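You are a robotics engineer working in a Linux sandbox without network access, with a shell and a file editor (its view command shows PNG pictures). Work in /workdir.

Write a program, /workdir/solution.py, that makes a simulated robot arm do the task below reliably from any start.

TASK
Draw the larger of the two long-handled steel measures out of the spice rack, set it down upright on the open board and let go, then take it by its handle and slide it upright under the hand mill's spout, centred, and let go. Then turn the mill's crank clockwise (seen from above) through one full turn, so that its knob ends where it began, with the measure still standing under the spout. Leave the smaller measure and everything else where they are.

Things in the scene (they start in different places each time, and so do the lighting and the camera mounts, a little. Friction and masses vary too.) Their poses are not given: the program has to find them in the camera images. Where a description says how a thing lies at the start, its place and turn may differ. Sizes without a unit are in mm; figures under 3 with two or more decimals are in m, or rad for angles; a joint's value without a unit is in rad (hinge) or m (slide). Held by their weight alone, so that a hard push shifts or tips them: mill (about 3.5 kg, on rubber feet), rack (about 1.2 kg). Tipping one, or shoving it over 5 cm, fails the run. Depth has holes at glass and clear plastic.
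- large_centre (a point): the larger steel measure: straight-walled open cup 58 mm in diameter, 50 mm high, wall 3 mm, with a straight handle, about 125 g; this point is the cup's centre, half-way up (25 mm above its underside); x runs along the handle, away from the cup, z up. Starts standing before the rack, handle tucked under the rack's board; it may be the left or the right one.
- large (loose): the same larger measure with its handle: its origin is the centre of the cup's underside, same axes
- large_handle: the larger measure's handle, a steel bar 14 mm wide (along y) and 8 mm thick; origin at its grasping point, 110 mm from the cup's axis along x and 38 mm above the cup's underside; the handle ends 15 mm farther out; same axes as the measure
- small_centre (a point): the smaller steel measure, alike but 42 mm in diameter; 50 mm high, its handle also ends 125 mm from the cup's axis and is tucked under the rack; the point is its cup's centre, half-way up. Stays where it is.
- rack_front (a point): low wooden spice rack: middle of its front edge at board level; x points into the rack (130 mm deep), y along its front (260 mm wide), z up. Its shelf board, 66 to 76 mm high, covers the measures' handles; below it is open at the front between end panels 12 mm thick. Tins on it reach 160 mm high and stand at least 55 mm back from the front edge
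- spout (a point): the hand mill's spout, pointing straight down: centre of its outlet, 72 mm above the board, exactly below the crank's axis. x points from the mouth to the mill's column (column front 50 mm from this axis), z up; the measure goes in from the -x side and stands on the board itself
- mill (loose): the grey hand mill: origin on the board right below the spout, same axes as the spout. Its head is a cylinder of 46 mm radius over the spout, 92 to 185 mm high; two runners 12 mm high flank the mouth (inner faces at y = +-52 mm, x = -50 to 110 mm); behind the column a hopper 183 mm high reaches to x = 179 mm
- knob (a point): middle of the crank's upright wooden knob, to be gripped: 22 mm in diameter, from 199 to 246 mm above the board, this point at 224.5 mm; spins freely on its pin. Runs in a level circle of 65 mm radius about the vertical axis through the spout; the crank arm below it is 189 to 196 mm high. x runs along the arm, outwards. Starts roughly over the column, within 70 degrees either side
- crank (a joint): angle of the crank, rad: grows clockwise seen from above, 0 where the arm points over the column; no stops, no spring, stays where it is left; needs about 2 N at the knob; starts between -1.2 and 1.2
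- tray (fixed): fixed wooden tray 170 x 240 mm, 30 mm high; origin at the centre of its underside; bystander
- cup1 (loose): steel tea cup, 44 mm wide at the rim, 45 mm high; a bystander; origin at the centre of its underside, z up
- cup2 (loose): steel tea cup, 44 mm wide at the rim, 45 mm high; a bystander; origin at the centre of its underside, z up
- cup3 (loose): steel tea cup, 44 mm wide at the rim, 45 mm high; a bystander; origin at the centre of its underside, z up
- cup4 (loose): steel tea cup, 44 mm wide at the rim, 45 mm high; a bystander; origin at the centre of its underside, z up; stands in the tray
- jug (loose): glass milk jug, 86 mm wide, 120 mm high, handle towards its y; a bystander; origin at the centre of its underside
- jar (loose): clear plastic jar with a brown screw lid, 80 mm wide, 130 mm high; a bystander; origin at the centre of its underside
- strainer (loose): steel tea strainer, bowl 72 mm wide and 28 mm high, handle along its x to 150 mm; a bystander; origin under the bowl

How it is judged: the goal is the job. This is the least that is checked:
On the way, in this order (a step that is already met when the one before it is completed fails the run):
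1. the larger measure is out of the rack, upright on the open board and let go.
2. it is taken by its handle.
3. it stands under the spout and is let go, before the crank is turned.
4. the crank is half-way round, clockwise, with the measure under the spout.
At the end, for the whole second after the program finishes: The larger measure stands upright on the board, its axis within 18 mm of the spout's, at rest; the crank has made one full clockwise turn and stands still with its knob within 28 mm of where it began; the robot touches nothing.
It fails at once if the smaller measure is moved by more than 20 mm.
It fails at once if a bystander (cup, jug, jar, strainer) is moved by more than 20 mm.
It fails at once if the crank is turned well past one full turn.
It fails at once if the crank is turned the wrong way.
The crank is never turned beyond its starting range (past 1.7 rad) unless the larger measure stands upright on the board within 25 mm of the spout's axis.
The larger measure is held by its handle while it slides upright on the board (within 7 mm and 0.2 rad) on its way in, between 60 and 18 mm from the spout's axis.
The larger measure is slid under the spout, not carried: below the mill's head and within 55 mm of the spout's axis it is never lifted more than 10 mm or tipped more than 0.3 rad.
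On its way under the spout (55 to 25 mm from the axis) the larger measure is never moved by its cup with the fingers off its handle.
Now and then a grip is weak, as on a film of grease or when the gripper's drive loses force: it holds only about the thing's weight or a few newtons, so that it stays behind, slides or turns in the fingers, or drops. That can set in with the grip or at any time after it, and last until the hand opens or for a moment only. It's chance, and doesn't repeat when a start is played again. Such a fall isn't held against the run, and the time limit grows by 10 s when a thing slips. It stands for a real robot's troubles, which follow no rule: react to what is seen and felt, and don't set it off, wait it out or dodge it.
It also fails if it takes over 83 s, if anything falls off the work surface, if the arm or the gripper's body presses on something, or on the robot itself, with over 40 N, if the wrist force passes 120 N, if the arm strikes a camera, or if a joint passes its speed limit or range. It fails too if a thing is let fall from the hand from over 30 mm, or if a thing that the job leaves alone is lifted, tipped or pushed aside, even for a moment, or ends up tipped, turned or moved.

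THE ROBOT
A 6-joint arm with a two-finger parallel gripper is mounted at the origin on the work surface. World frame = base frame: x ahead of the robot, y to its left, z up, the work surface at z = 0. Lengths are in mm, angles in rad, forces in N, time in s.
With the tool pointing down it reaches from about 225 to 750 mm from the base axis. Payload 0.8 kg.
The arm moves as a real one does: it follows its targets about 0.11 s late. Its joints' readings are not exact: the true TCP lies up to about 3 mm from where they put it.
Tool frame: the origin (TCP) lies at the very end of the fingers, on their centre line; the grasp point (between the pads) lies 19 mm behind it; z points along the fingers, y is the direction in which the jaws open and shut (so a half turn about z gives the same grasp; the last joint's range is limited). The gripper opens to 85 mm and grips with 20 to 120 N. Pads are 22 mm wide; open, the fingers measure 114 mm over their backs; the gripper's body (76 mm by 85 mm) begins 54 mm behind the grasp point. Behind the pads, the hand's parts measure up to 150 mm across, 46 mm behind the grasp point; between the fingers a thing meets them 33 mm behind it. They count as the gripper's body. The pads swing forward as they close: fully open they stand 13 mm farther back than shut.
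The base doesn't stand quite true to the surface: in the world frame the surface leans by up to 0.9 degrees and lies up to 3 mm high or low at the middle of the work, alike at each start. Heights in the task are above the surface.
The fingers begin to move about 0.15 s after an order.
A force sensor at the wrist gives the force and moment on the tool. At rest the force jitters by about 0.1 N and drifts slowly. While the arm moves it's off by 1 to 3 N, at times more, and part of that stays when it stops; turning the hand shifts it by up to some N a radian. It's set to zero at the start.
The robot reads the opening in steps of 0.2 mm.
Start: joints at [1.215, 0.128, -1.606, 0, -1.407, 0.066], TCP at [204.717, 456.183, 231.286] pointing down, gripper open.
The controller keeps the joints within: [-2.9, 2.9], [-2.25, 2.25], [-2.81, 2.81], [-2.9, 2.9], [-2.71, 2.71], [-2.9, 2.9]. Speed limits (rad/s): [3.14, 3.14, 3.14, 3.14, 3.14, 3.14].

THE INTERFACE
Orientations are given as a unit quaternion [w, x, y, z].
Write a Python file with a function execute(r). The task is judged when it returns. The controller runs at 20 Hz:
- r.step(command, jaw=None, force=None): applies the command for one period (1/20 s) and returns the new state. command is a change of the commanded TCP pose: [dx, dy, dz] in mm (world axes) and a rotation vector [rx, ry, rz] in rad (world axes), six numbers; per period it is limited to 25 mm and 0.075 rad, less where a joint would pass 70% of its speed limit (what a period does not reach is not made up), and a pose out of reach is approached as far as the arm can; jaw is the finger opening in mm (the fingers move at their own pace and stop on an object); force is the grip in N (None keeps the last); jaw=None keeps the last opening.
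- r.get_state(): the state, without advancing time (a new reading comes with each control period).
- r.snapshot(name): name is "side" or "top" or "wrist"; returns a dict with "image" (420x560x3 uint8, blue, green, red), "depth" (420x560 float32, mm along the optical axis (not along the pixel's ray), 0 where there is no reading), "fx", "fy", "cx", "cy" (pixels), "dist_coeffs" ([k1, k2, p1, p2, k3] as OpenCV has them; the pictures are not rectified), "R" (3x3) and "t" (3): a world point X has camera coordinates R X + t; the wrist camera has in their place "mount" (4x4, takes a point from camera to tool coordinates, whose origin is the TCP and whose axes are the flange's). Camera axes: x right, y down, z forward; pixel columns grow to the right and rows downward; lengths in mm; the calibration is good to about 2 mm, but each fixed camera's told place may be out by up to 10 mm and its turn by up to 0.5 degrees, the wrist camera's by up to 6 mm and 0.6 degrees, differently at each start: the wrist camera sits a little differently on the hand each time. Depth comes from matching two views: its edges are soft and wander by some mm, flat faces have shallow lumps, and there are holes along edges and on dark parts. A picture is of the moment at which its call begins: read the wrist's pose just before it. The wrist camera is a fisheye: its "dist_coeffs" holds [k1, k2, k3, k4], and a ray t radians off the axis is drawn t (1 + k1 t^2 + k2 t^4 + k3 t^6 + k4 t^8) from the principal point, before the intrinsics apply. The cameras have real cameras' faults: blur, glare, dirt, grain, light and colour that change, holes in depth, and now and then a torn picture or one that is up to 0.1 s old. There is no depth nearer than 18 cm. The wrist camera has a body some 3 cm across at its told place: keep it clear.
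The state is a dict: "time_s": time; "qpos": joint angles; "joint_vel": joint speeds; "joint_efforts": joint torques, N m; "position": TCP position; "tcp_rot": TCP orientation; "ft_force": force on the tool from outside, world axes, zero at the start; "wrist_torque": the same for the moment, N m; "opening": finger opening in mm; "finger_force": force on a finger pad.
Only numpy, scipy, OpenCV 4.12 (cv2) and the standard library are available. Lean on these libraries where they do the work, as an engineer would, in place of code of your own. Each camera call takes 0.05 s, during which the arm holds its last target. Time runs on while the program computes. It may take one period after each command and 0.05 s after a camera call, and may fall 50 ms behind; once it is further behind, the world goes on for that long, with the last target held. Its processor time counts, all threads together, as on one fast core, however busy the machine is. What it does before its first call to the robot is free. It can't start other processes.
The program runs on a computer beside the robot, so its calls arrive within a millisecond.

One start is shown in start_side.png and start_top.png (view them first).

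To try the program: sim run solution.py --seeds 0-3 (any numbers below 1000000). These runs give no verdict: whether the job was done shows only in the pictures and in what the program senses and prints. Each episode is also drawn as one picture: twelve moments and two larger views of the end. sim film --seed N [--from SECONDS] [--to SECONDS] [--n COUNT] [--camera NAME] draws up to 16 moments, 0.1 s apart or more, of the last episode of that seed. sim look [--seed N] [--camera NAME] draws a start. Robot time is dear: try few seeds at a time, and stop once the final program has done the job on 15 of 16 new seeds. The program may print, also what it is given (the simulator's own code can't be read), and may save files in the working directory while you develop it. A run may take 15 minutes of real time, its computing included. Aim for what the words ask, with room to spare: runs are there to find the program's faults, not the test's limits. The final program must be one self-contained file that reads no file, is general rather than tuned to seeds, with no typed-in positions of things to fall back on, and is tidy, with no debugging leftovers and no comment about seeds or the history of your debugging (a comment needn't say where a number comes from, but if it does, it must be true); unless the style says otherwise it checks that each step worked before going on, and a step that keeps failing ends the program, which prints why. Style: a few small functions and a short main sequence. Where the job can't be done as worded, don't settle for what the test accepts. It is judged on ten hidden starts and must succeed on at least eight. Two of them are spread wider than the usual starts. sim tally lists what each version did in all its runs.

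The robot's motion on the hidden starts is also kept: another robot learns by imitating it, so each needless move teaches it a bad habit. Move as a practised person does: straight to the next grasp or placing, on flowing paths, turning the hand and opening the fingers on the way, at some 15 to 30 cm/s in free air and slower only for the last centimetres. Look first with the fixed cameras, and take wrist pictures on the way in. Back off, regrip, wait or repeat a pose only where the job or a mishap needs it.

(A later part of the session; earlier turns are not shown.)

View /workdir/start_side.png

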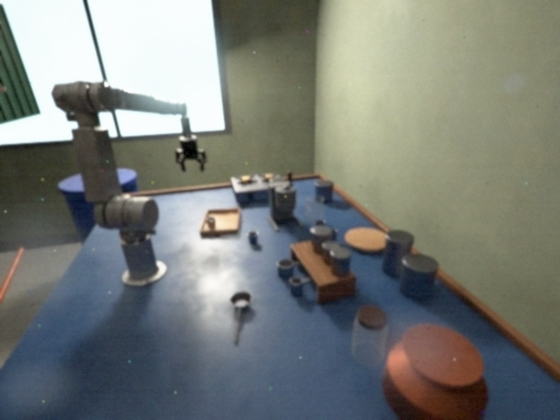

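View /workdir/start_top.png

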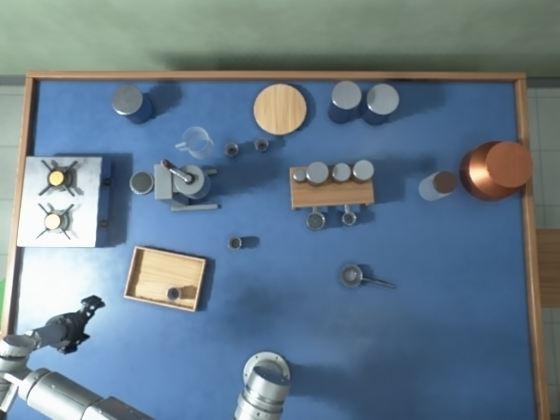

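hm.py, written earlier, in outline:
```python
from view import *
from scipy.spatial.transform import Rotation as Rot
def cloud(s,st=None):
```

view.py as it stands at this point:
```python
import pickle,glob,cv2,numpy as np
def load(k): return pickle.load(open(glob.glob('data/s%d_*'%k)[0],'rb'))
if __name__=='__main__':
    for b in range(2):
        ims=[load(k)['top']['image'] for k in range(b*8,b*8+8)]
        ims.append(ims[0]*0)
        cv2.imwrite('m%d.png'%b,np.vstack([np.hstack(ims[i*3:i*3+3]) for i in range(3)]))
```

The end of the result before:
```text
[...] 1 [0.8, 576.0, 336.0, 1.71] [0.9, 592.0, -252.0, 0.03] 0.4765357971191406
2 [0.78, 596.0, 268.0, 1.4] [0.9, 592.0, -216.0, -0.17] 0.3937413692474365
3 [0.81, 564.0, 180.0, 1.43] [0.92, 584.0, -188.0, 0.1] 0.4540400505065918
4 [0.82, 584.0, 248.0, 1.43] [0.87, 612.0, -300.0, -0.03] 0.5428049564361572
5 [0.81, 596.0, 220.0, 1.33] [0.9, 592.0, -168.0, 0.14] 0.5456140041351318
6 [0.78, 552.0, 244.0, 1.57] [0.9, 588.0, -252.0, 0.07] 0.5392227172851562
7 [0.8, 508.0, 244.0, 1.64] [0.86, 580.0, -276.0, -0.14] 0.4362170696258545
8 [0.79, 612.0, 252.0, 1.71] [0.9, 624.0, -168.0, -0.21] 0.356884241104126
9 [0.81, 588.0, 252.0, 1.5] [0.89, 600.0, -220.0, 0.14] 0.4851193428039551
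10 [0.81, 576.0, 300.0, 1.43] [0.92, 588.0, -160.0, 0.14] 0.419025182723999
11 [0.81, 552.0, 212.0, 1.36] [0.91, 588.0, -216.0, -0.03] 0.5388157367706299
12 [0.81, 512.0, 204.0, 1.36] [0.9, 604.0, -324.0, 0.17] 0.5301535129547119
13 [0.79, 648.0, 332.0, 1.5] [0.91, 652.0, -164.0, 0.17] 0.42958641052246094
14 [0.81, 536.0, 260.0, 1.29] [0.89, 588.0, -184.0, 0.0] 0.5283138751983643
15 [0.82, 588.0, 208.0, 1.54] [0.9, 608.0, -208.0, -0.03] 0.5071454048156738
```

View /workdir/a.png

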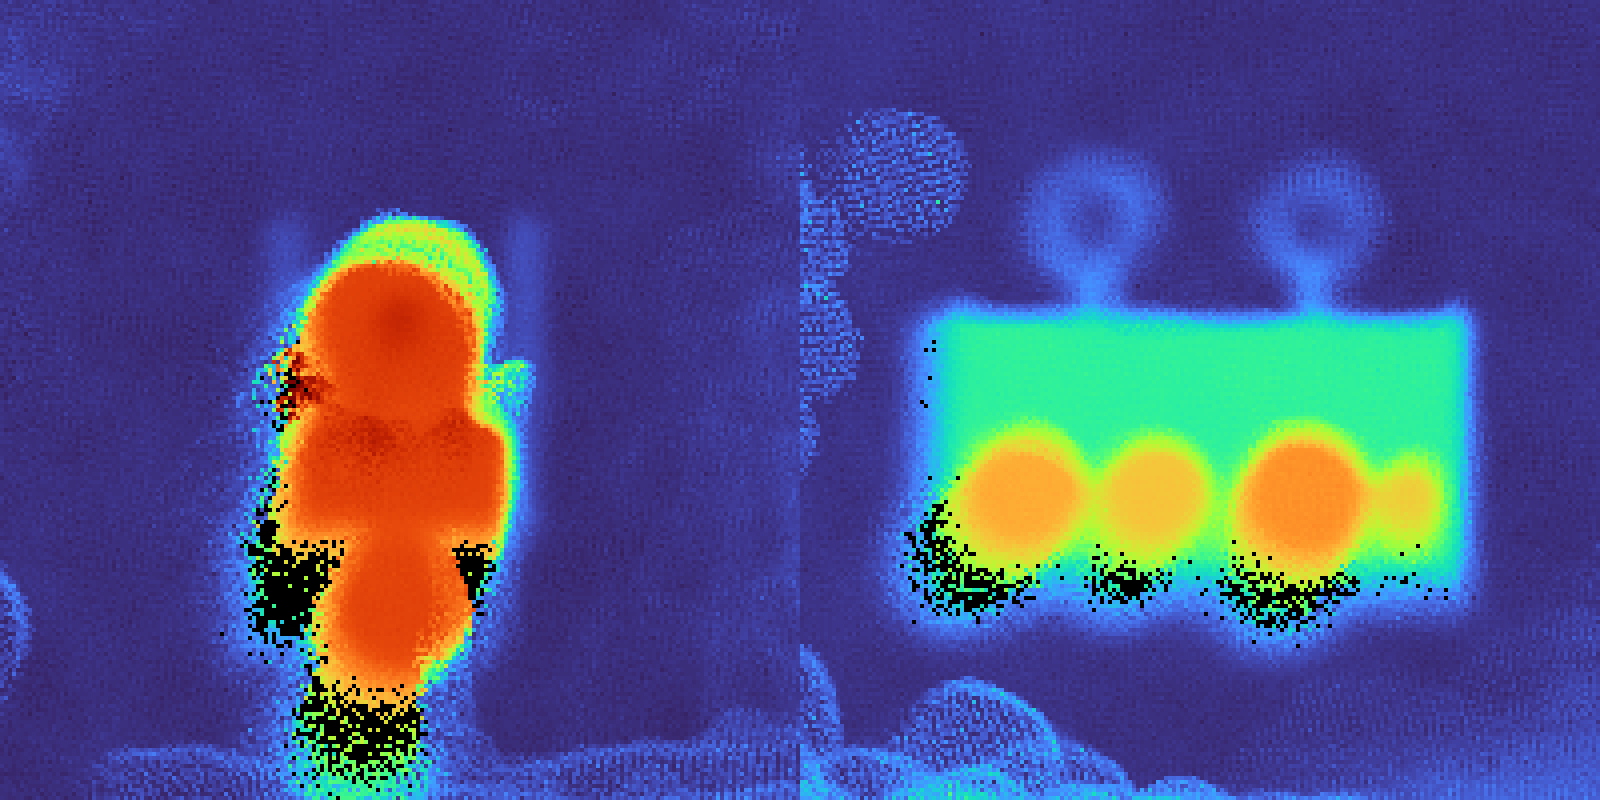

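```bash
cd /workdir; cat > core.py <<'E'
import cv2
import numpy as np
from scipy import ndimage
from scipy.spatial.transform import Rotation

DT = 0.05
ACCEL = 900.0
SCALE = np.array([1, 1, 1, 200.0])
CELL = 4.0
MAP_CORNER = np.array([100.0, -620.0])
MAP_SHAPE = (200, 310)

def unit(a): return np.array([np.cos(a), np.sin(a)])
def place(points, pose):
    pose = np.asarray(pose)[..., None, :]
    c, s = np.cos(pose[..., 2]), np.sin(pose[..., 2])
    x, y = np.asarray(points, float)[:, :2].T
    return np.stack([pose[..., 0] + c * x - s * y, pose[..., 1] + s * x + c * y], -1)
def rays(shot, stride):
    v, u = np.mgrid[:420:stride, :560:stride]
    K = np.array([[shot['fx'], 0, shot['cx']], [0, shot['fy'], shot['cy']], [0, 0, 1]])
    f = cv2.fisheye.undistortPoints if 'mount' in shot else cv2.undistortPoints
    n = f(np.c_[u.ravel(), v.ravel()][:, None].astype(float), K, np.array(shot['dist_coeffs'], float))[:, 0]
    return np.c_[n, np.ones(len(n))]
def fit_plane(P):
    A = np.c_[P[:, :2], np.ones(len(P))]; keep = abs(P[:, 2] - np.median(P[:, 2])) < 15
    for _ in range(4):
        c = np.linalg.lstsq(A[keep], P[keep, 2], rcond=None)[0]; e = P[:, 2] - A @ c; keep = abs(e) < 2.5 * e[keep].std()
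    return c
def rasterise(P, w):
    ij = np.round((P[:, :2] - MAP_CORNER) / CELL).astype(int)
    ok = ((ij >= 0) & (ij < MAP_SHAPE)).all(1)
    g = np.bincount(np.ravel_multi_index(ij[ok].T, MAP_SHAPE), w[ok], np.prod(MAP_SHAPE))
    return cv2.GaussianBlur(g.reshape(MAP_SHAPE).astype(np.float32), (0, 0), 0.6)
def match(img, shape, yaws):
    g = np.arange(-200, 201, CELL); a, b = np.meshgrid(g, g, indexing='ij'); best = []
    for t in yaws:
        T = shape(a*np.cos(t)+b*np.sin(t), -a*np.sin(t)+b*np.cos(t)).astype(np.float32)
        T = (2*T-cv2.dilate(T, np.ones((9, 9))))/T.sum()
        _, v, _, (j, i) = cv2.minMaxLoc(cv2.filter2D(img, -1, T, borderType=cv2.BORDER_CONSTANT)); best.append((v, *(MAP_CORNER+CELL*np.array([i, j])), t))
    return np.array(max(best)[1:])
def survey(shots):
    d = rays(shots[0], 1)
    P = np.concatenate([((d * s['depth'].reshape(-1, 1))[s['depth'].ravel() > 0] - s['t']) @ np.array(s['R']) for s in shots])
    P = P[(P[:, 0] > 100) & (P[:, 0] < 900) & (abs(P[:, 1]) < 620)]
    c = fit_plane(P[::20]); z = P[:, 2] - P[:, :2] @ c[:2] - c[2]
    band = lambda lo, hi: np.minimum(rasterise(P, (z > lo) & (z < hi)) / len(shots), 1)
    mill = match(band(168, 260), lambda x, y: (np.hypot(x, y) < 46) | ((x > 40) & (x < 110) & (abs(y) < 50)) | (np.hypot(x-143, y) < 36), np.radians(np.arange(40, 140, 3)))
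    rack = match(band(55, 175), lambda x, y: (x > 0) & (x < 130) & (abs(y) < 130), np.radians(np.arange(-40, 40, 3)))
    return c, mill, rack
class Arm:
    def __init__(self, r):
        self.r = r; self.state = r.get_state(); self.log = []
        R = Rotation.from_quat(self.state['tcp_rot'], scalar_first=True).as_matrix()
        self.target = np.r_[self.state['position'], np.arctan2(R[1, 0], R[0, 0])]
        self.velocity = np.zeros(4)
    def step(self, d):
        self.target = self.target + d
        self.state = self.r.step([*d[:3], 0, 0, d[3]]); self.log.append((self.target, self.state))
    def go(self, goal, speed, within=0.05):
        while True:
            gap = (goal - self.target) * SCALE; dist = np.linalg.norm(gap)
            if dist <= within: return
            change = gap / dist * min(speed, np.sqrt(1.2 * ACCEL * dist), dist / DT) - self.velocity
            self.velocity += change * min(1, ACCEL * DT / (np.linalg.norm(change) + 1e-9))
            self.step(self.velocity * DT / SCALE)
E
cat core.py > fly.py; cat >> fly.py <<'E'
import pickle,os
def execute(r):
    a=Arm(r);D={'top':[r.snapshot('top') for _ in range(4)],'w':[]}
    def snap(tag):
        st=r.get_state();D['w'].append((tag,st,r.snapshot('wrist')))
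    def wait(n):
        a.velocity*=0
        for _ in range(n):a.step(np.zeros(4))
    snap('start')
    c,mill,rack=survey(D['top']);D['est']=c,mill,rack;print(mill,rack,r.get_state()['time_s'])
    via=np.r_[mill[:2]*(1-200/np.hypot(*mill[:2])),240,.55]
    for w in (150,100,50): a.go(via,250,w);snap('pass')
    cup=place([[-50,55]],rack)[0];hov=np.r_[cup,100,rack[2]]
    for w in (330,270,120,60,20): a.go(hov,250,w);snap('in')
    a.go(hov,250);wait(6);snap('cup');snap('cup')
    a.go(np.r_[cup-[70,0],130,rack[2]],250,30)
    st=np.r_[place([[-230,0]],mill)[0],200,mill[2]-np.pi];a.go(st,250);wait(6);snap('stage')
    a.go(np.r_[place([[-120,0]],mill)[0],270,mill[2]-np.pi],250,30);snap('up')
    k=np.r_[place([[50,0]],mill)[0],285,mill[2]-np.pi]
    for w in (100,50,15): a.go(k,250,w);snap('kin')
    a.go(k,250);wait(6);snap('knob')
    a.go(np.r_[via[:2],285,.55],250);wait(6);snap('millstill')
    D['log']=a.log
    pickle.dump(D,open('data/f%d.pkl'%len([f for f in os.listdir('data') if f[0]=='f']),'wb'))
E
sim run fly.py --seeds 12-13; sim run fly.py --seeds 7;  ls data pics
cat > v2.py <<'E'
from hm import *
import sys
D=pickle.load(open('data/f%s.pkl'%sys.argv[1],'rb'))
ims=[]
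for tag,st,s in D['w']:
    if len(ims)==32: break
    ims+= [cv2.putText(s['image'].copy(),tag,(5,20),0,.7,(0,0,255),2),col(cloud(s,st)[...,2])]
sel=[2,3,7,9,11,13,15,16]
ims=[]
for i in sel:
    tag,st,s=D['w'][i];ims+= [cv2.putText(s['image'].copy(),tag,(5,20),0,.7,(0,0,255),2),col(cloud(s,st)[...,2])]
cv2.imwrite('a.png',np.vstack([np.hstack(ims[i*4:i*4+4]) for i in range(4)]))
E
python3 v2.py 0
```

View /workdir/a.png

```text
seed 12: ran (13.37 s, 0.27 s of it while the program computed)
  peaks (forces smoothed over 0.04 s; joint_speed as a share of its limit): {'wrist_N': 1.27, 'joint_speed': 0.41}
  printed:
    [576.         296.           1.43116999] [ 5.8400000e+02 -1.6000000e+02  1.3962634e-01] 0.5167
seed 13: ran (13.69 s, 0.29 s of it while the program computed)
  peaks (forces smoothed over 0.04 s; joint_speed as a share of its limit): {'wrist_N': 1.28, 'joint_speed': 0.46}
  printed:
    [644.         328.           1.48352986] [ 6.4400000e+02 -1.6000000e+02  1.3962634e-01] 0.5417
seed 12 drawn, picture: /workdir/pics/film_18_12.png
seed 13 drawn, picture: /workdir/pics/film_18_13.png
2 run
seed 7: ran (13.42 s, 0.27 s of it while the program computed)
  peaks (forces smoothed over 0.04 s; joint_speed as a share of its limit): {'wrist_N': 1.28, 'joint_speed': 0.4}
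  printed:
    [584.         248.           1.48352986] [ 5.9600000e+02 -2.1600000e+02  1.3962634e-01] 0.5167
seed 7 drawn, picture: /workdir/pics/film_19_7.png
1 run
data:
f0.pkl
f1.pkl
f2.pkl
s0_869.pkl
s10_3972.pkl
s11_3936.pkl
s12_3969.pkl
s13_3975.pkl
s14_5146.pkl
s15_5114.pkl
s1_868.pkl
s2_1512.pkl
s3_1511.pkl
s4_1510.pkl
s5_1514.pkl
s6_2738.pkl
s7_2744.pkl
s8_2747.pkl
s9_2741.pkl

pics:
film_18_12.png
film_18_13.png
film_19_7.png
```

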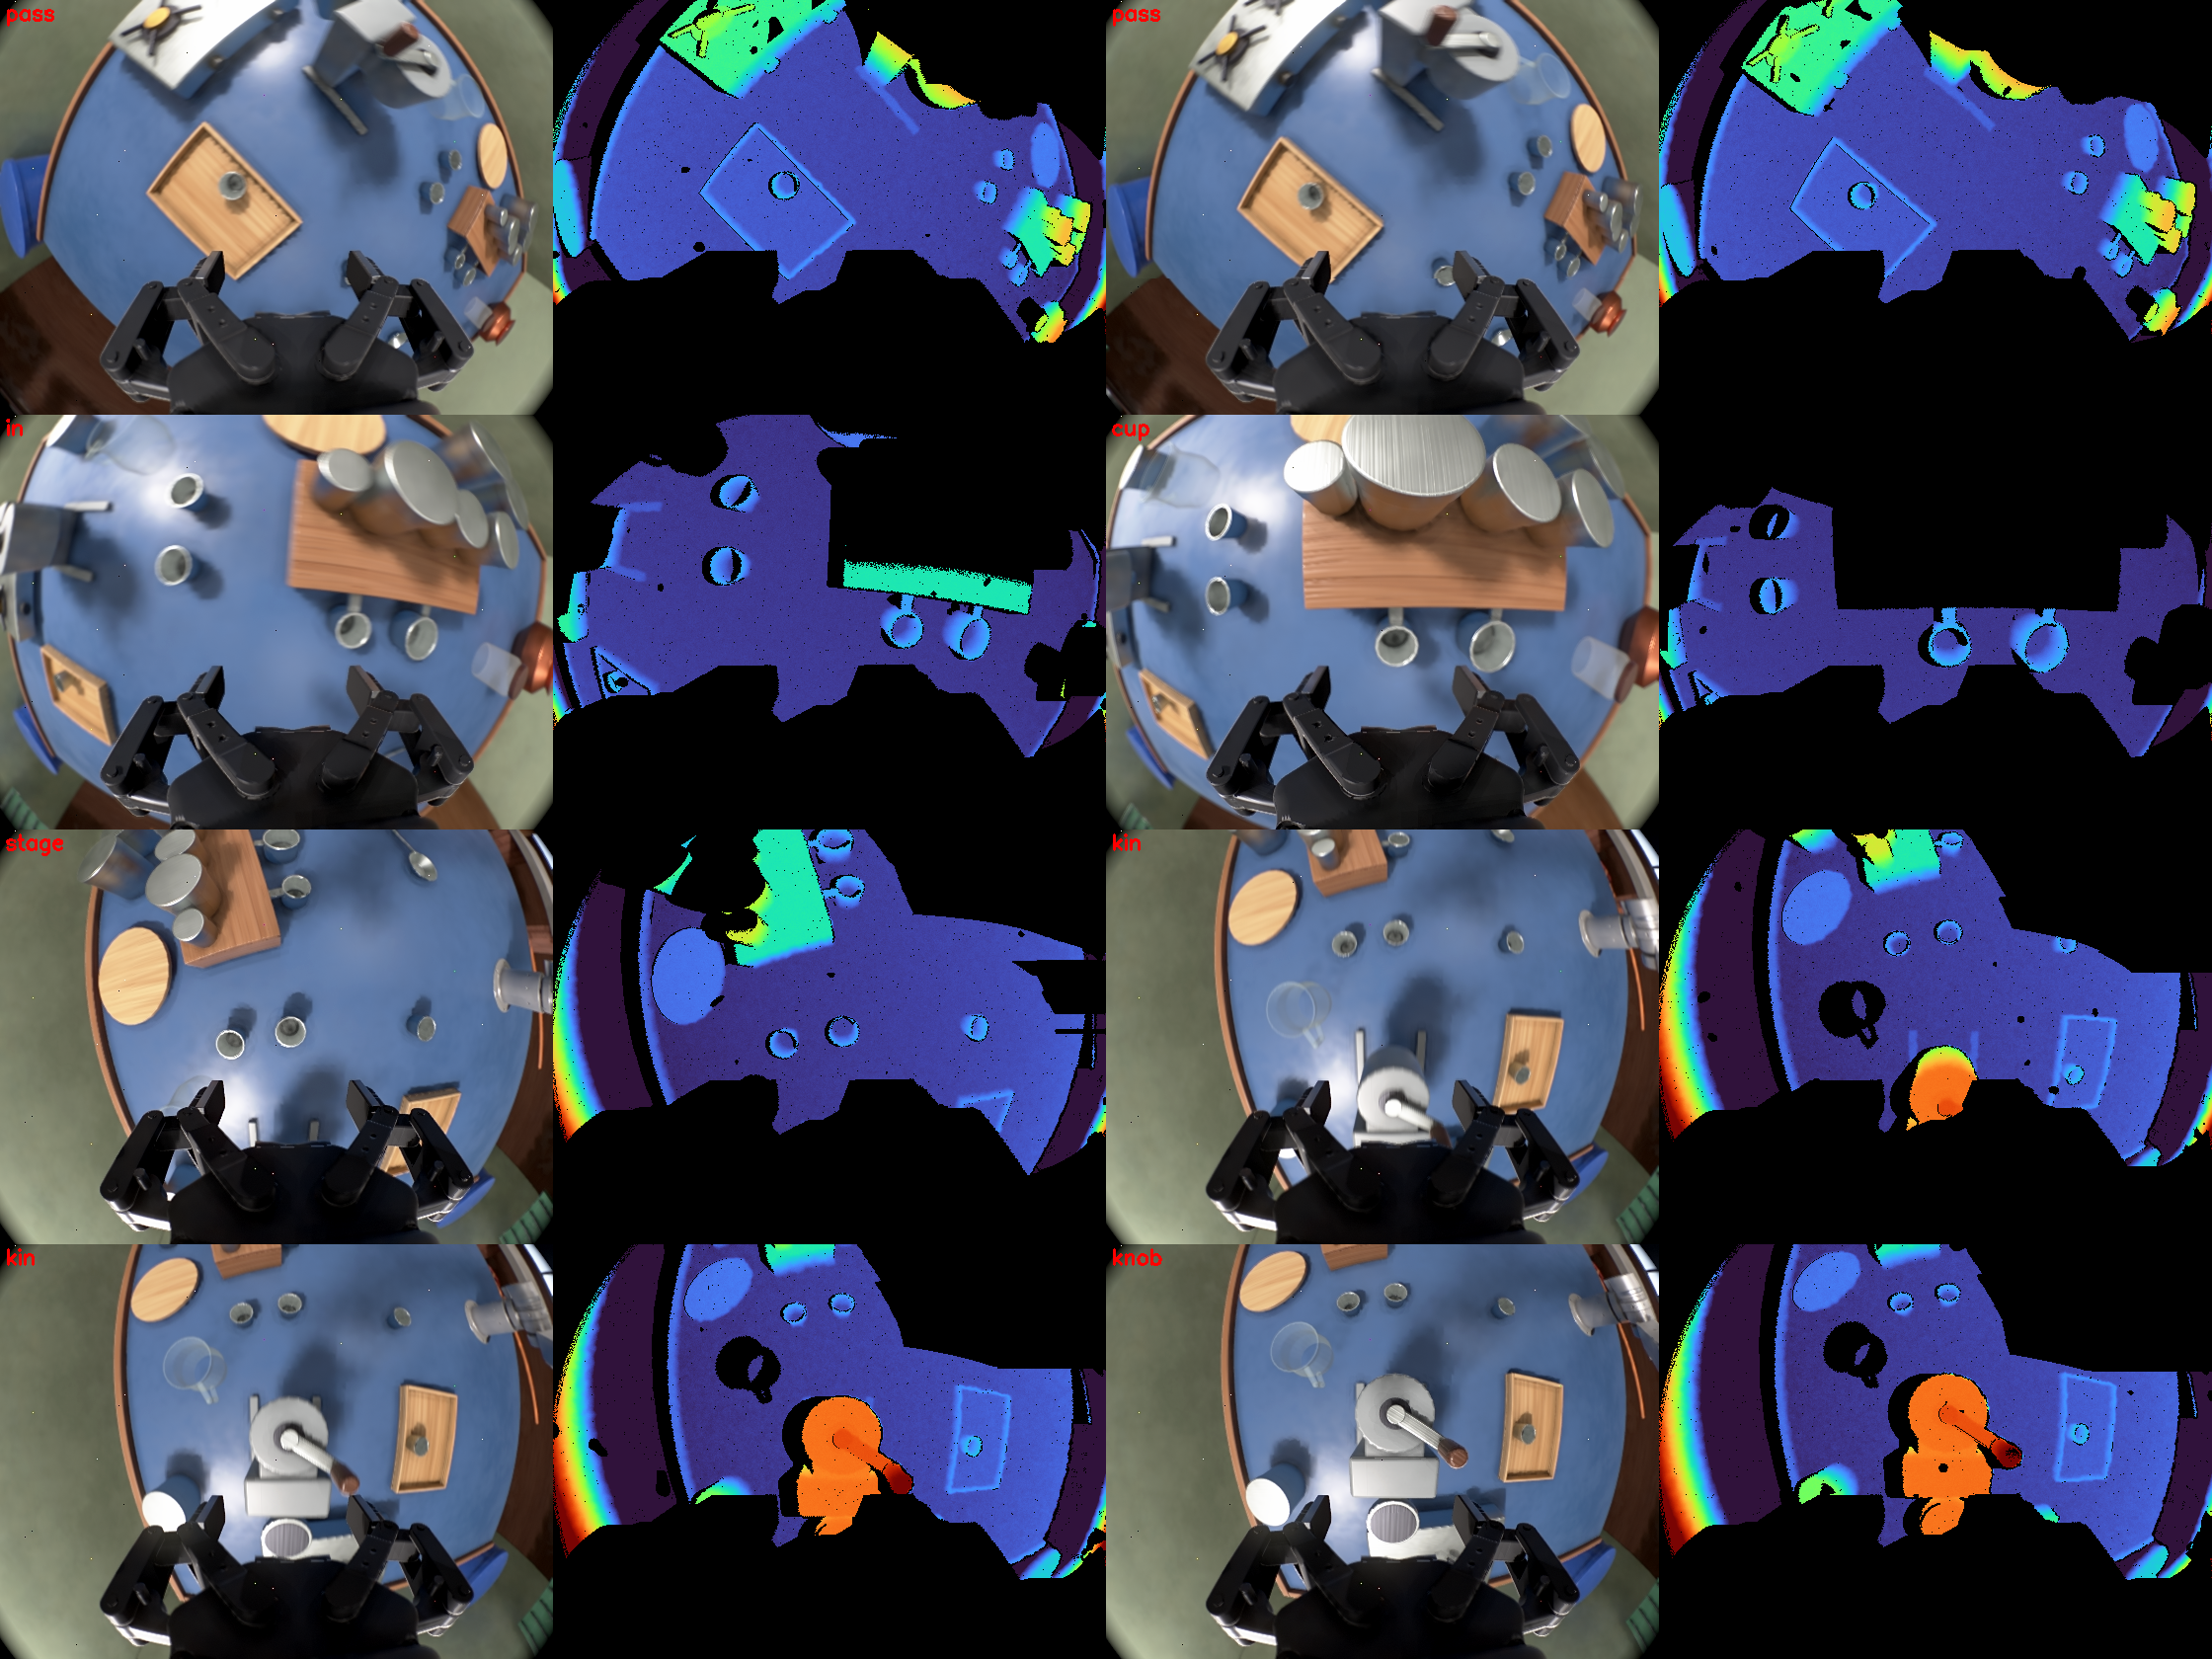

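```bash
cd /workdir; cat > ef.py <<'E'
from core import *
from view import load
import pickle,itertools,time
def line(a,b,n):
    p=np.linspace(a,b,n+1).astype(float);return np.stack([p[:-1],p[1:]],1)
def circle(x,r,z,n):
    a=np.linspace(0,2*np.pi,n+1);p=np.c_[x+r*np.cos(a),r*np.sin(a),np.full(n+1,z)];return np.stack([p[:-1],p[1:]],1)
def both(*e):
    e=np.concatenate(e);return np.concatenate([e,e*[1,-1,1]])
class View:
    def __init__(s,shot,R,o):
        s.shot=shot;s.R=R;s.o=o;s.img=cv2.GaussianBlur(np.sqrt(shot['image'].astype(np.float32)+8),(0,0),.7)
    def px(s,P):
        q=(P-s.o)@s.R;rho=np.hypot(q[...,0],q[...,1])+1e-9;t=np.arctan2(rho,q[...,2]);k=s.shot['dist_coeffs']
        if 'mount' in s.shot: g=t*np.polyval([*k[::-1],1],t*t)/rho
        else:
            t2=np.tan(t)**2;g=(1+k[0]*t2+k[1]*t2*t2)/q[...,2]
        return q[...,:2]*g[...,None]*[s.shot['fx'],s.shot['fy']]+[s.shot['cx'],s.shot['cy']]
def fit(v,model,guess,span):
    p=np.array(guess,float);span=np.array(span,float)
    grid=np.array(list(itertools.product(np.linspace(-1,1,13),repeat=len(p))))
    off=np.arange(-40,40.1,.5)
    for shrink in (1,.4,.12):
        uv=v.px(model(p));mid=uv.mean(1);n=(uv[:,1]-uv[:,0])[:,::-1]*[1,-1];n/=np.linalg.norm(n,axis=1)[:,None]
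        J=np.array([((v.px(model(p+d*.01)).mean(1)-mid)*n).sum(1)*100 for d in np.diag(span*shrink)])
        at=(mid[:,None]+n[:,None]*off[:,None]).astype(np.float32)
        prof=cv2.remap(v.img,at,None,cv2.INTER_LINEAR,borderMode=cv2.BORDER_REPLICATE)
        e=np.linalg.norm(np.gradient(prof,axis=1),axis=2);e=e/(e+.25)
        e=ndimage.gaussian_filter1d(e,max(.5,np.abs(J).max(0).mean()/6),axis=1)
        s=ndimage.map_coordinates(e,[np.broadcast_to(np.arange(len(e)),(len(grid),len(e))),grid@J*2+80],order=1).mean(1)
        p+=grid[s.argmax()]*span*shrink
    return p,s.max()
def draw(v,E,z=3,img=None):
    im=cv2.resize(v.shot['image'],None,fx=z,fy=z,interpolation=cv2.INTER_CUBIC) if img is None else img
    for a in (v.px(E).mean(1)+.5)*z-.5: cv2.circle(im,tuple(np.round(a).astype(int).tolist()),1,(0,255,0),-1)
    return im
Y=42.7;T=7
FING=both(line([10,Y,-13],[-10,Y,-13],8),line([11,Y+.5,-13],[11,Y+T,-13],8),line([-11,Y,-15],[-11,Y,-36],8),line([11,Y+T,-14],[11,Y+T,-44],8))
def calib(s):
    M=np.array(s['mount']);v=View(s,M[:3,:3],M[:3,3]);p,q=fit(v,lambda p:FING-p,[0,0,0],[8,8,8]);return p,q,v
if __name__=='__main__':
    ims=[];ps=[]
    for k in range(16):
        t=time.time();p,q,v=calib(load(k)['wrist']);print(k,p.round(1),round(q,2),round(time.time()-t,3));ps.append(p)
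        ims.append(draw(v,FING-p,4)[235*4:315*4,180*4:400*4])
    print(np.mean(ps,0))
    cv2.imwrite('b.png',np.vstack([np.hstack(ims[i*2:i*2+2]) for i in range(5)]))
E
python3 ef.py
```

View /workdir/b.png

```text
0 [ 4.  -2.1  4. ] 0.78 0.055
1 [3.2 4.  2.9] 0.77 0.046
2 [-3.3 -1.5 -0.2] 0.76 0.043
3 [ 0.5 -0.5  4.8] 0.75 0.049
4 [ 5.3 -0.8  1.3] 0.77 0.044
5 [-0.2 -0.2 -2.9] 0.75 0.046
6 [ 1.1 -2.   6. ] 0.8 0.051
7 [2.7 2.1 2.9] 0.75 0.044
8 [ 0.8 -2.7  3.7] 0.75 0.045
9 [1.  1.5 3.3] 0.76 0.042
10 [-1.2  0.2  6.2] 0.75 0.044
11 [ 4.5  3.5 -1.1] 0.79 0.043
12 [ 5.9 -1.9  0.3] 0.79 0.045
13 [ 1.  -3.   4.8] 0.81 0.035
14 [0.  5.3 5.9] 0.8 0.04
15 [ 3.5 -1.7  2.7] 0.73 0.042
[1.81       0.00666667 2.79666667]
```

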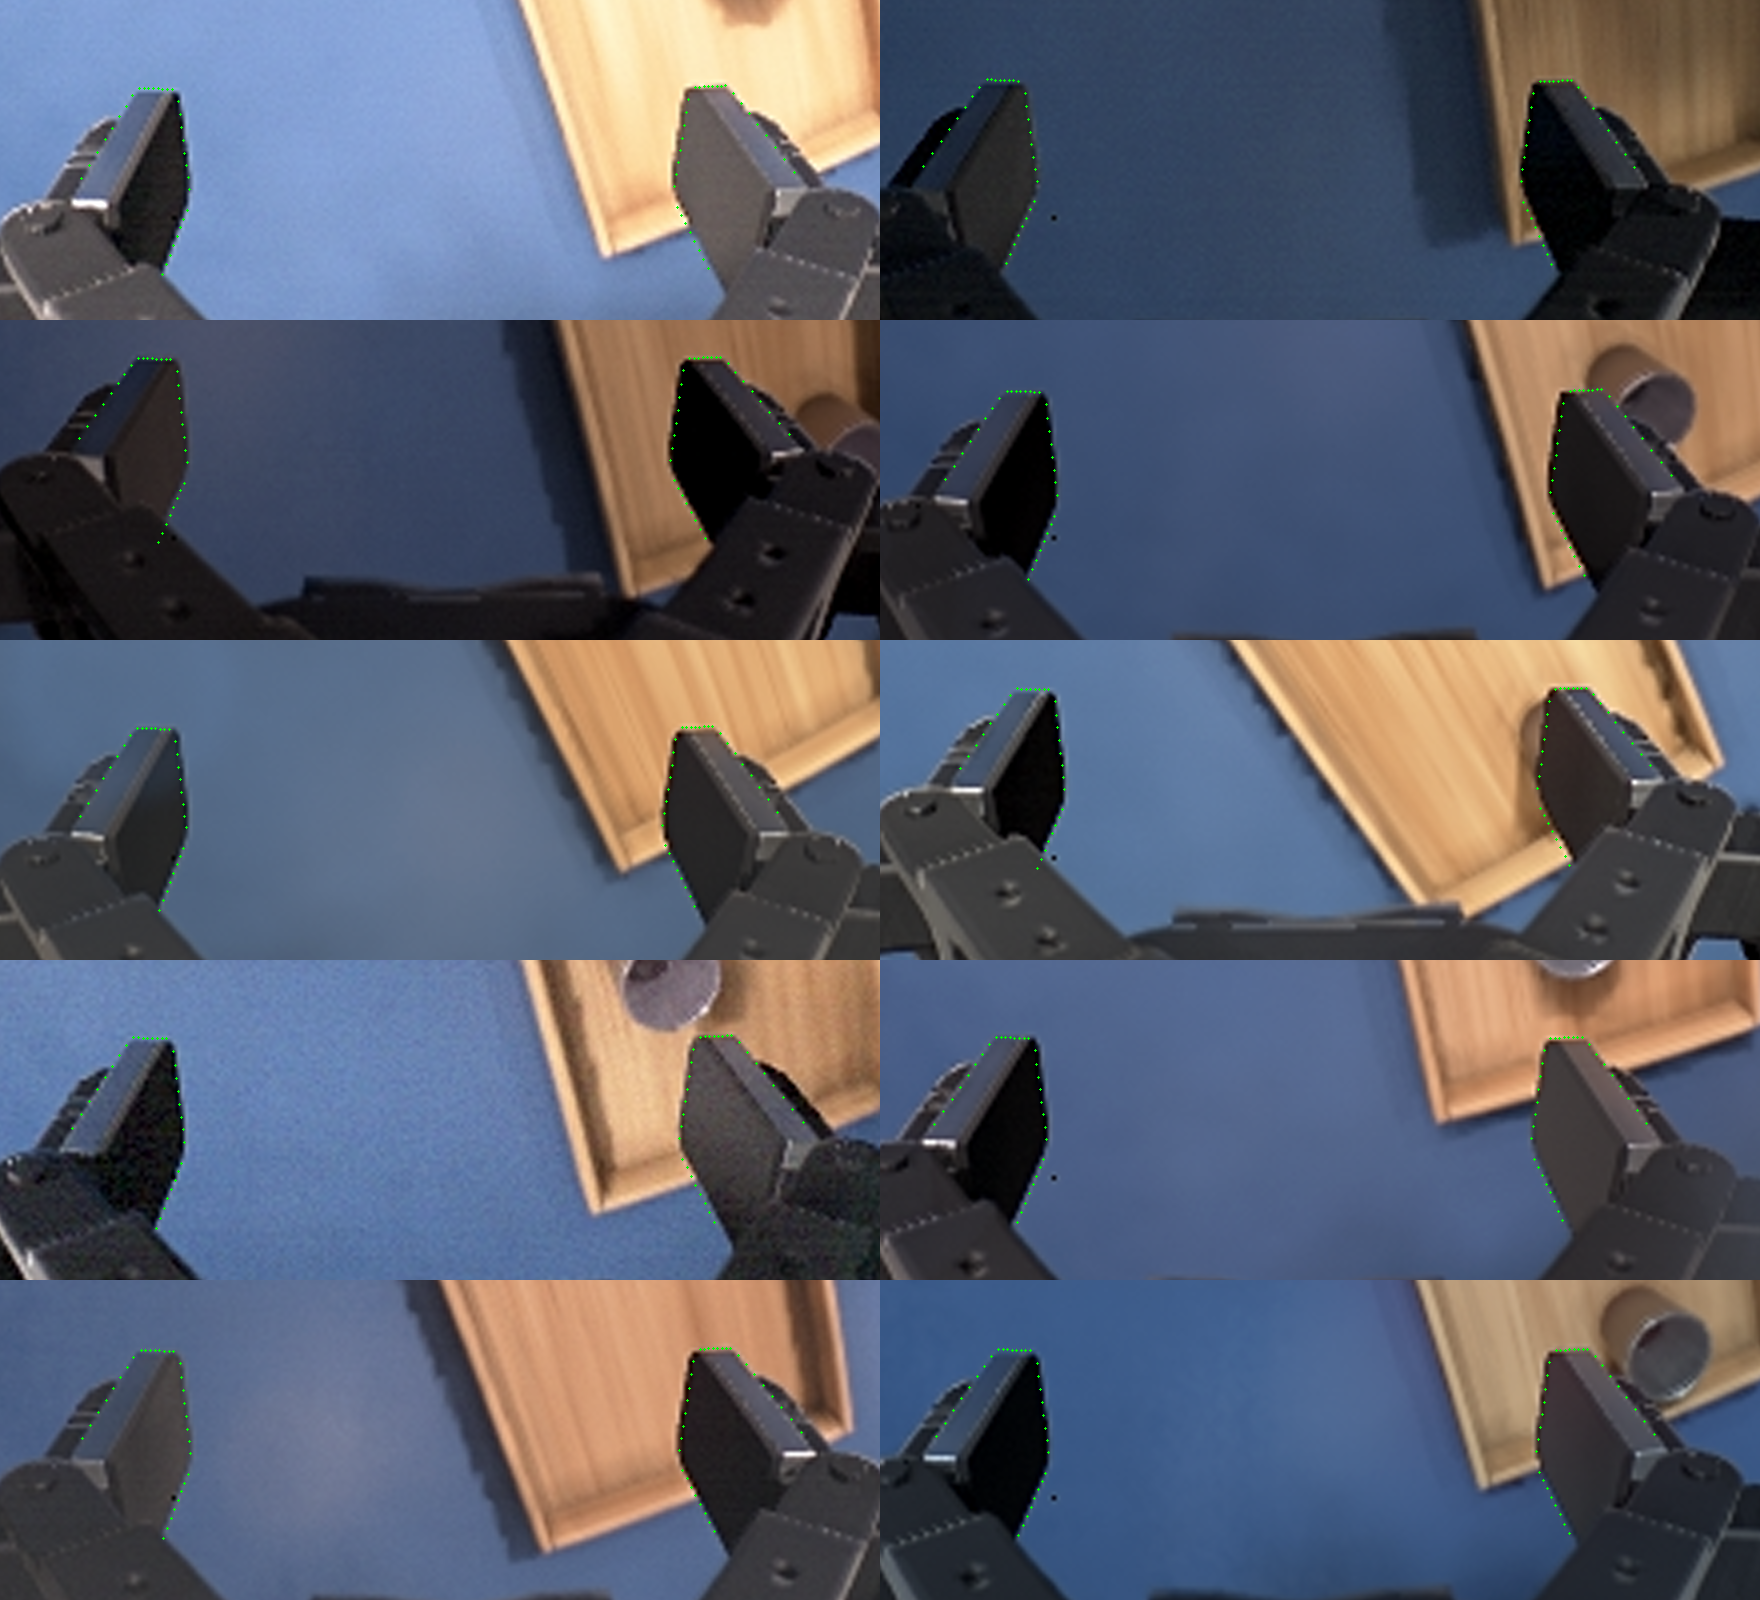

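```bash
cd /workdir; cat > e2.py <<'E'
from ef import *
import sys
def wview(st,s,off):
    M=np.array(s['mount']);R=Rotation.from_quat(st['tcp_rot'],scalar_first=True).as_matrix()
    return View(s,R@M[:3,:3],R@(M[:3,3]+off)+st['position'])
def board(v):
    d=v.shot['depth'][::8,::8].ravel();r=rays(v.shot,8);P=((r*d[:,None])@v.R.T+v.o)[(d>0)&(np.hypot(r[:,0],r[:,1])<1.2)]
    return fit_plane(P[abs(P[:,2])<20])
def posed(E,p,c):
    xy=place(E.reshape(-1,3),p[:3]);z=E.reshape(-1,3)[:,2]
    n=np.r_[-c[:2],1]
    return (np.c_[xy,xy@c[:2]+c[2]]+z[:,None]*n).reshape(E.shape)
HEAD=circle(0,46,185,48)
def MILL(w=64,cw=50,ch=183): return np.concatenate([HEAD,circle(143,36,183,24),both(line([-50,52,12],[40,52,12],12),line([-50,w,12],[110,w,12],16),line([-50,52,12],[-50,w,12],3),line([50,cw,ch],[110,cw,ch],8),line([110,0,ch],[110,cw,ch],6),line([50,cw,15],[50,cw,ch],12),line([110,cw,15],[110,cw,ch],12))])
if __name__=='__main__':
  ims=[]
  for f in range(3):
    D=pickle.load(open('data/f%d.pkl'%f,'rb'));off=calib(D['w'][0][2])[0];c0,mill,rack=D['est'];print(off.round(1),c0.round(4),mill)
    for i,(tag,st,s) in enumerate(D['w']):
        v=wview(st,s,off);c=board(v)
        if tag in('start','pass','kin','knob','millstill') or i==4:
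            E=MILL();p,q=fit(v,lambda p:posed(E,p,c),mill,[16,16,.1]);print(tag,p.round(3).tolist(),round(q,2),c.round(4),(mill[:2]@c[:2]+c[2]).round(1))
            if tag in('knob','millstill') or i==2:
                u=v.px(posed(E,p,c)).reshape(-1,2).mean(0);im=cv2.getRectSubPix(draw(v,posed(E,p,c),3),(700,600),tuple(u*3));ims.append(im)
  cv2.imwrite('b.png',np.vstack([np.hstack(ims[i*3:i*3+3]) for i in range(3)]))
E
python3 e2.py
```

View /workdir/b.png

```text
[ 1.  -3.   4.8] [-7.8000e-03  8.8000e-03  8.0855e+00] [644.         328.           1.48352986]
start [627.467, 322.133, 1.474] 0.57 [-0.0064  0.0096  4.9222] 4.0
pass [634.4, 314.667, 1.42] 0.43 [-8.1000e-03  6.1000e-03  6.8964e+00] 3.6
pass [636.0, 320.0, 1.567] 0.38 [-8.2000e-03  5.8000e-03  6.5525e+00] 3.2
pass [637.067, 321.067, 1.505] 0.38 [-8.3000e-03  5.3000e-03  6.2052e+00] 2.6
in [637.6, 325.333, 1.51] 0.38 [-0.0059  0.005   4.2675] 2.1
kin [635.04, 321.173, 1.432] 0.46 [-1.60000e-02 -4.00000e-04  1.08884e+01] 0.4
kin [634.613, 321.92, 1.486] 0.49 [-1.56000e-02  3.00000e-04  1.08205e+01] 0.8
kin [633.76, 323.2, 1.489] 0.5 [-1.57000e-02 -2.00000e-04  1.11607e+01] 1.0
knob [633.76, 322.453, 1.496] 0.47 [-1.67000e-02  1.00000e-04  1.20653e+01] 1.3
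millstill [637.067, 324.267, 1.48] 0.5 [-0.0059  0.0049  4.5976] 2.4
[-1.   0.2  6. ] [-0.0109  0.0127  5.8151] [576.         296.           1.43116999]
start [565.333, 288.0, 1.331] 0.57 [-0.0176  0.0071  5.5242] -2.5
pass [569.067, 291.733, 1.381] 0.43 [-0.0186  0.0076  7.0366] -1.4
pass [569.6, 291.307, 1.363] 0.42 [-0.0191  0.0088  6.9982] -1.4
pass [570.667, 292.373, 1.38] 0.39 [-0.0191  0.01    6.6846] -1.3
in [572.587, 293.973, 1.422] 0.38 [-0.0199  0.0118  7.0089] -0.9
kin [575.893, 295.253, 1.355] 0.41 [-0.0053  0.0055  0.0318] -1.4
kin [573.973, 296.533, 1.353] 0.44 [-0.0053  0.0068 -0.1986] -1.2
kin [572.587, 295.04, 1.397] 0.47 [-0.0054  0.0063 -0.1884] -1.4
knob [571.947, 294.827, 1.393] 0.45 [-0.0059  0.0056  0.1764] -1.5
millstill [571.733, 296.0, 1.396] 0.48 [-0.0174  0.0104  5.5849] -1.3
[1.  1.5 3.3] [-7.9000e-03  6.9000e-03  7.0785e+00] [584.         248.           1.48352986]
start [581.653, 259.307, 1.496] 0.54 [-1.33000e-02  6.00000e-04  1.02018e+01] 2.6
pass [582.4, 251.733, 1.48] 0.49 [-1.5100e-02  2.3000e-03  9.9936e+00] 1.8
pass [582.933, 256.64, 1.477] 0.44 [-1.6200e-02  2.6000e-03  9.9802e+00] 1.2
pass [583.68, 255.68, 1.49] 0.37 [-1.7100e-02  2.8000e-03  9.9739e+00] 0.7
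in [584.747, 253.333, 1.476] 0.41 [-1.8300e-02  3.5000e-03  9.9223e+00] 0.1
kin [587.733, 256.0, 1.392] 0.39 [-0.0116  0.0105  5.3235] 1.1
kin [586.667, 249.707, 1.472] 0.4 [-0.0117  0.0113  5.0385] 1.0
kin [586.667, 257.067, 1.467] 0.45 [-0.0117  0.0121  4.7794] 1.0
knob [585.067, 256.0, 1.457] 0.45 [-0.0112  0.0111  4.4157] 0.6
millstill [584.0, 255.36, 1.424] 0.49 [-1.7600e-02  2.2000e-03  9.8472e+00] 0.1
```

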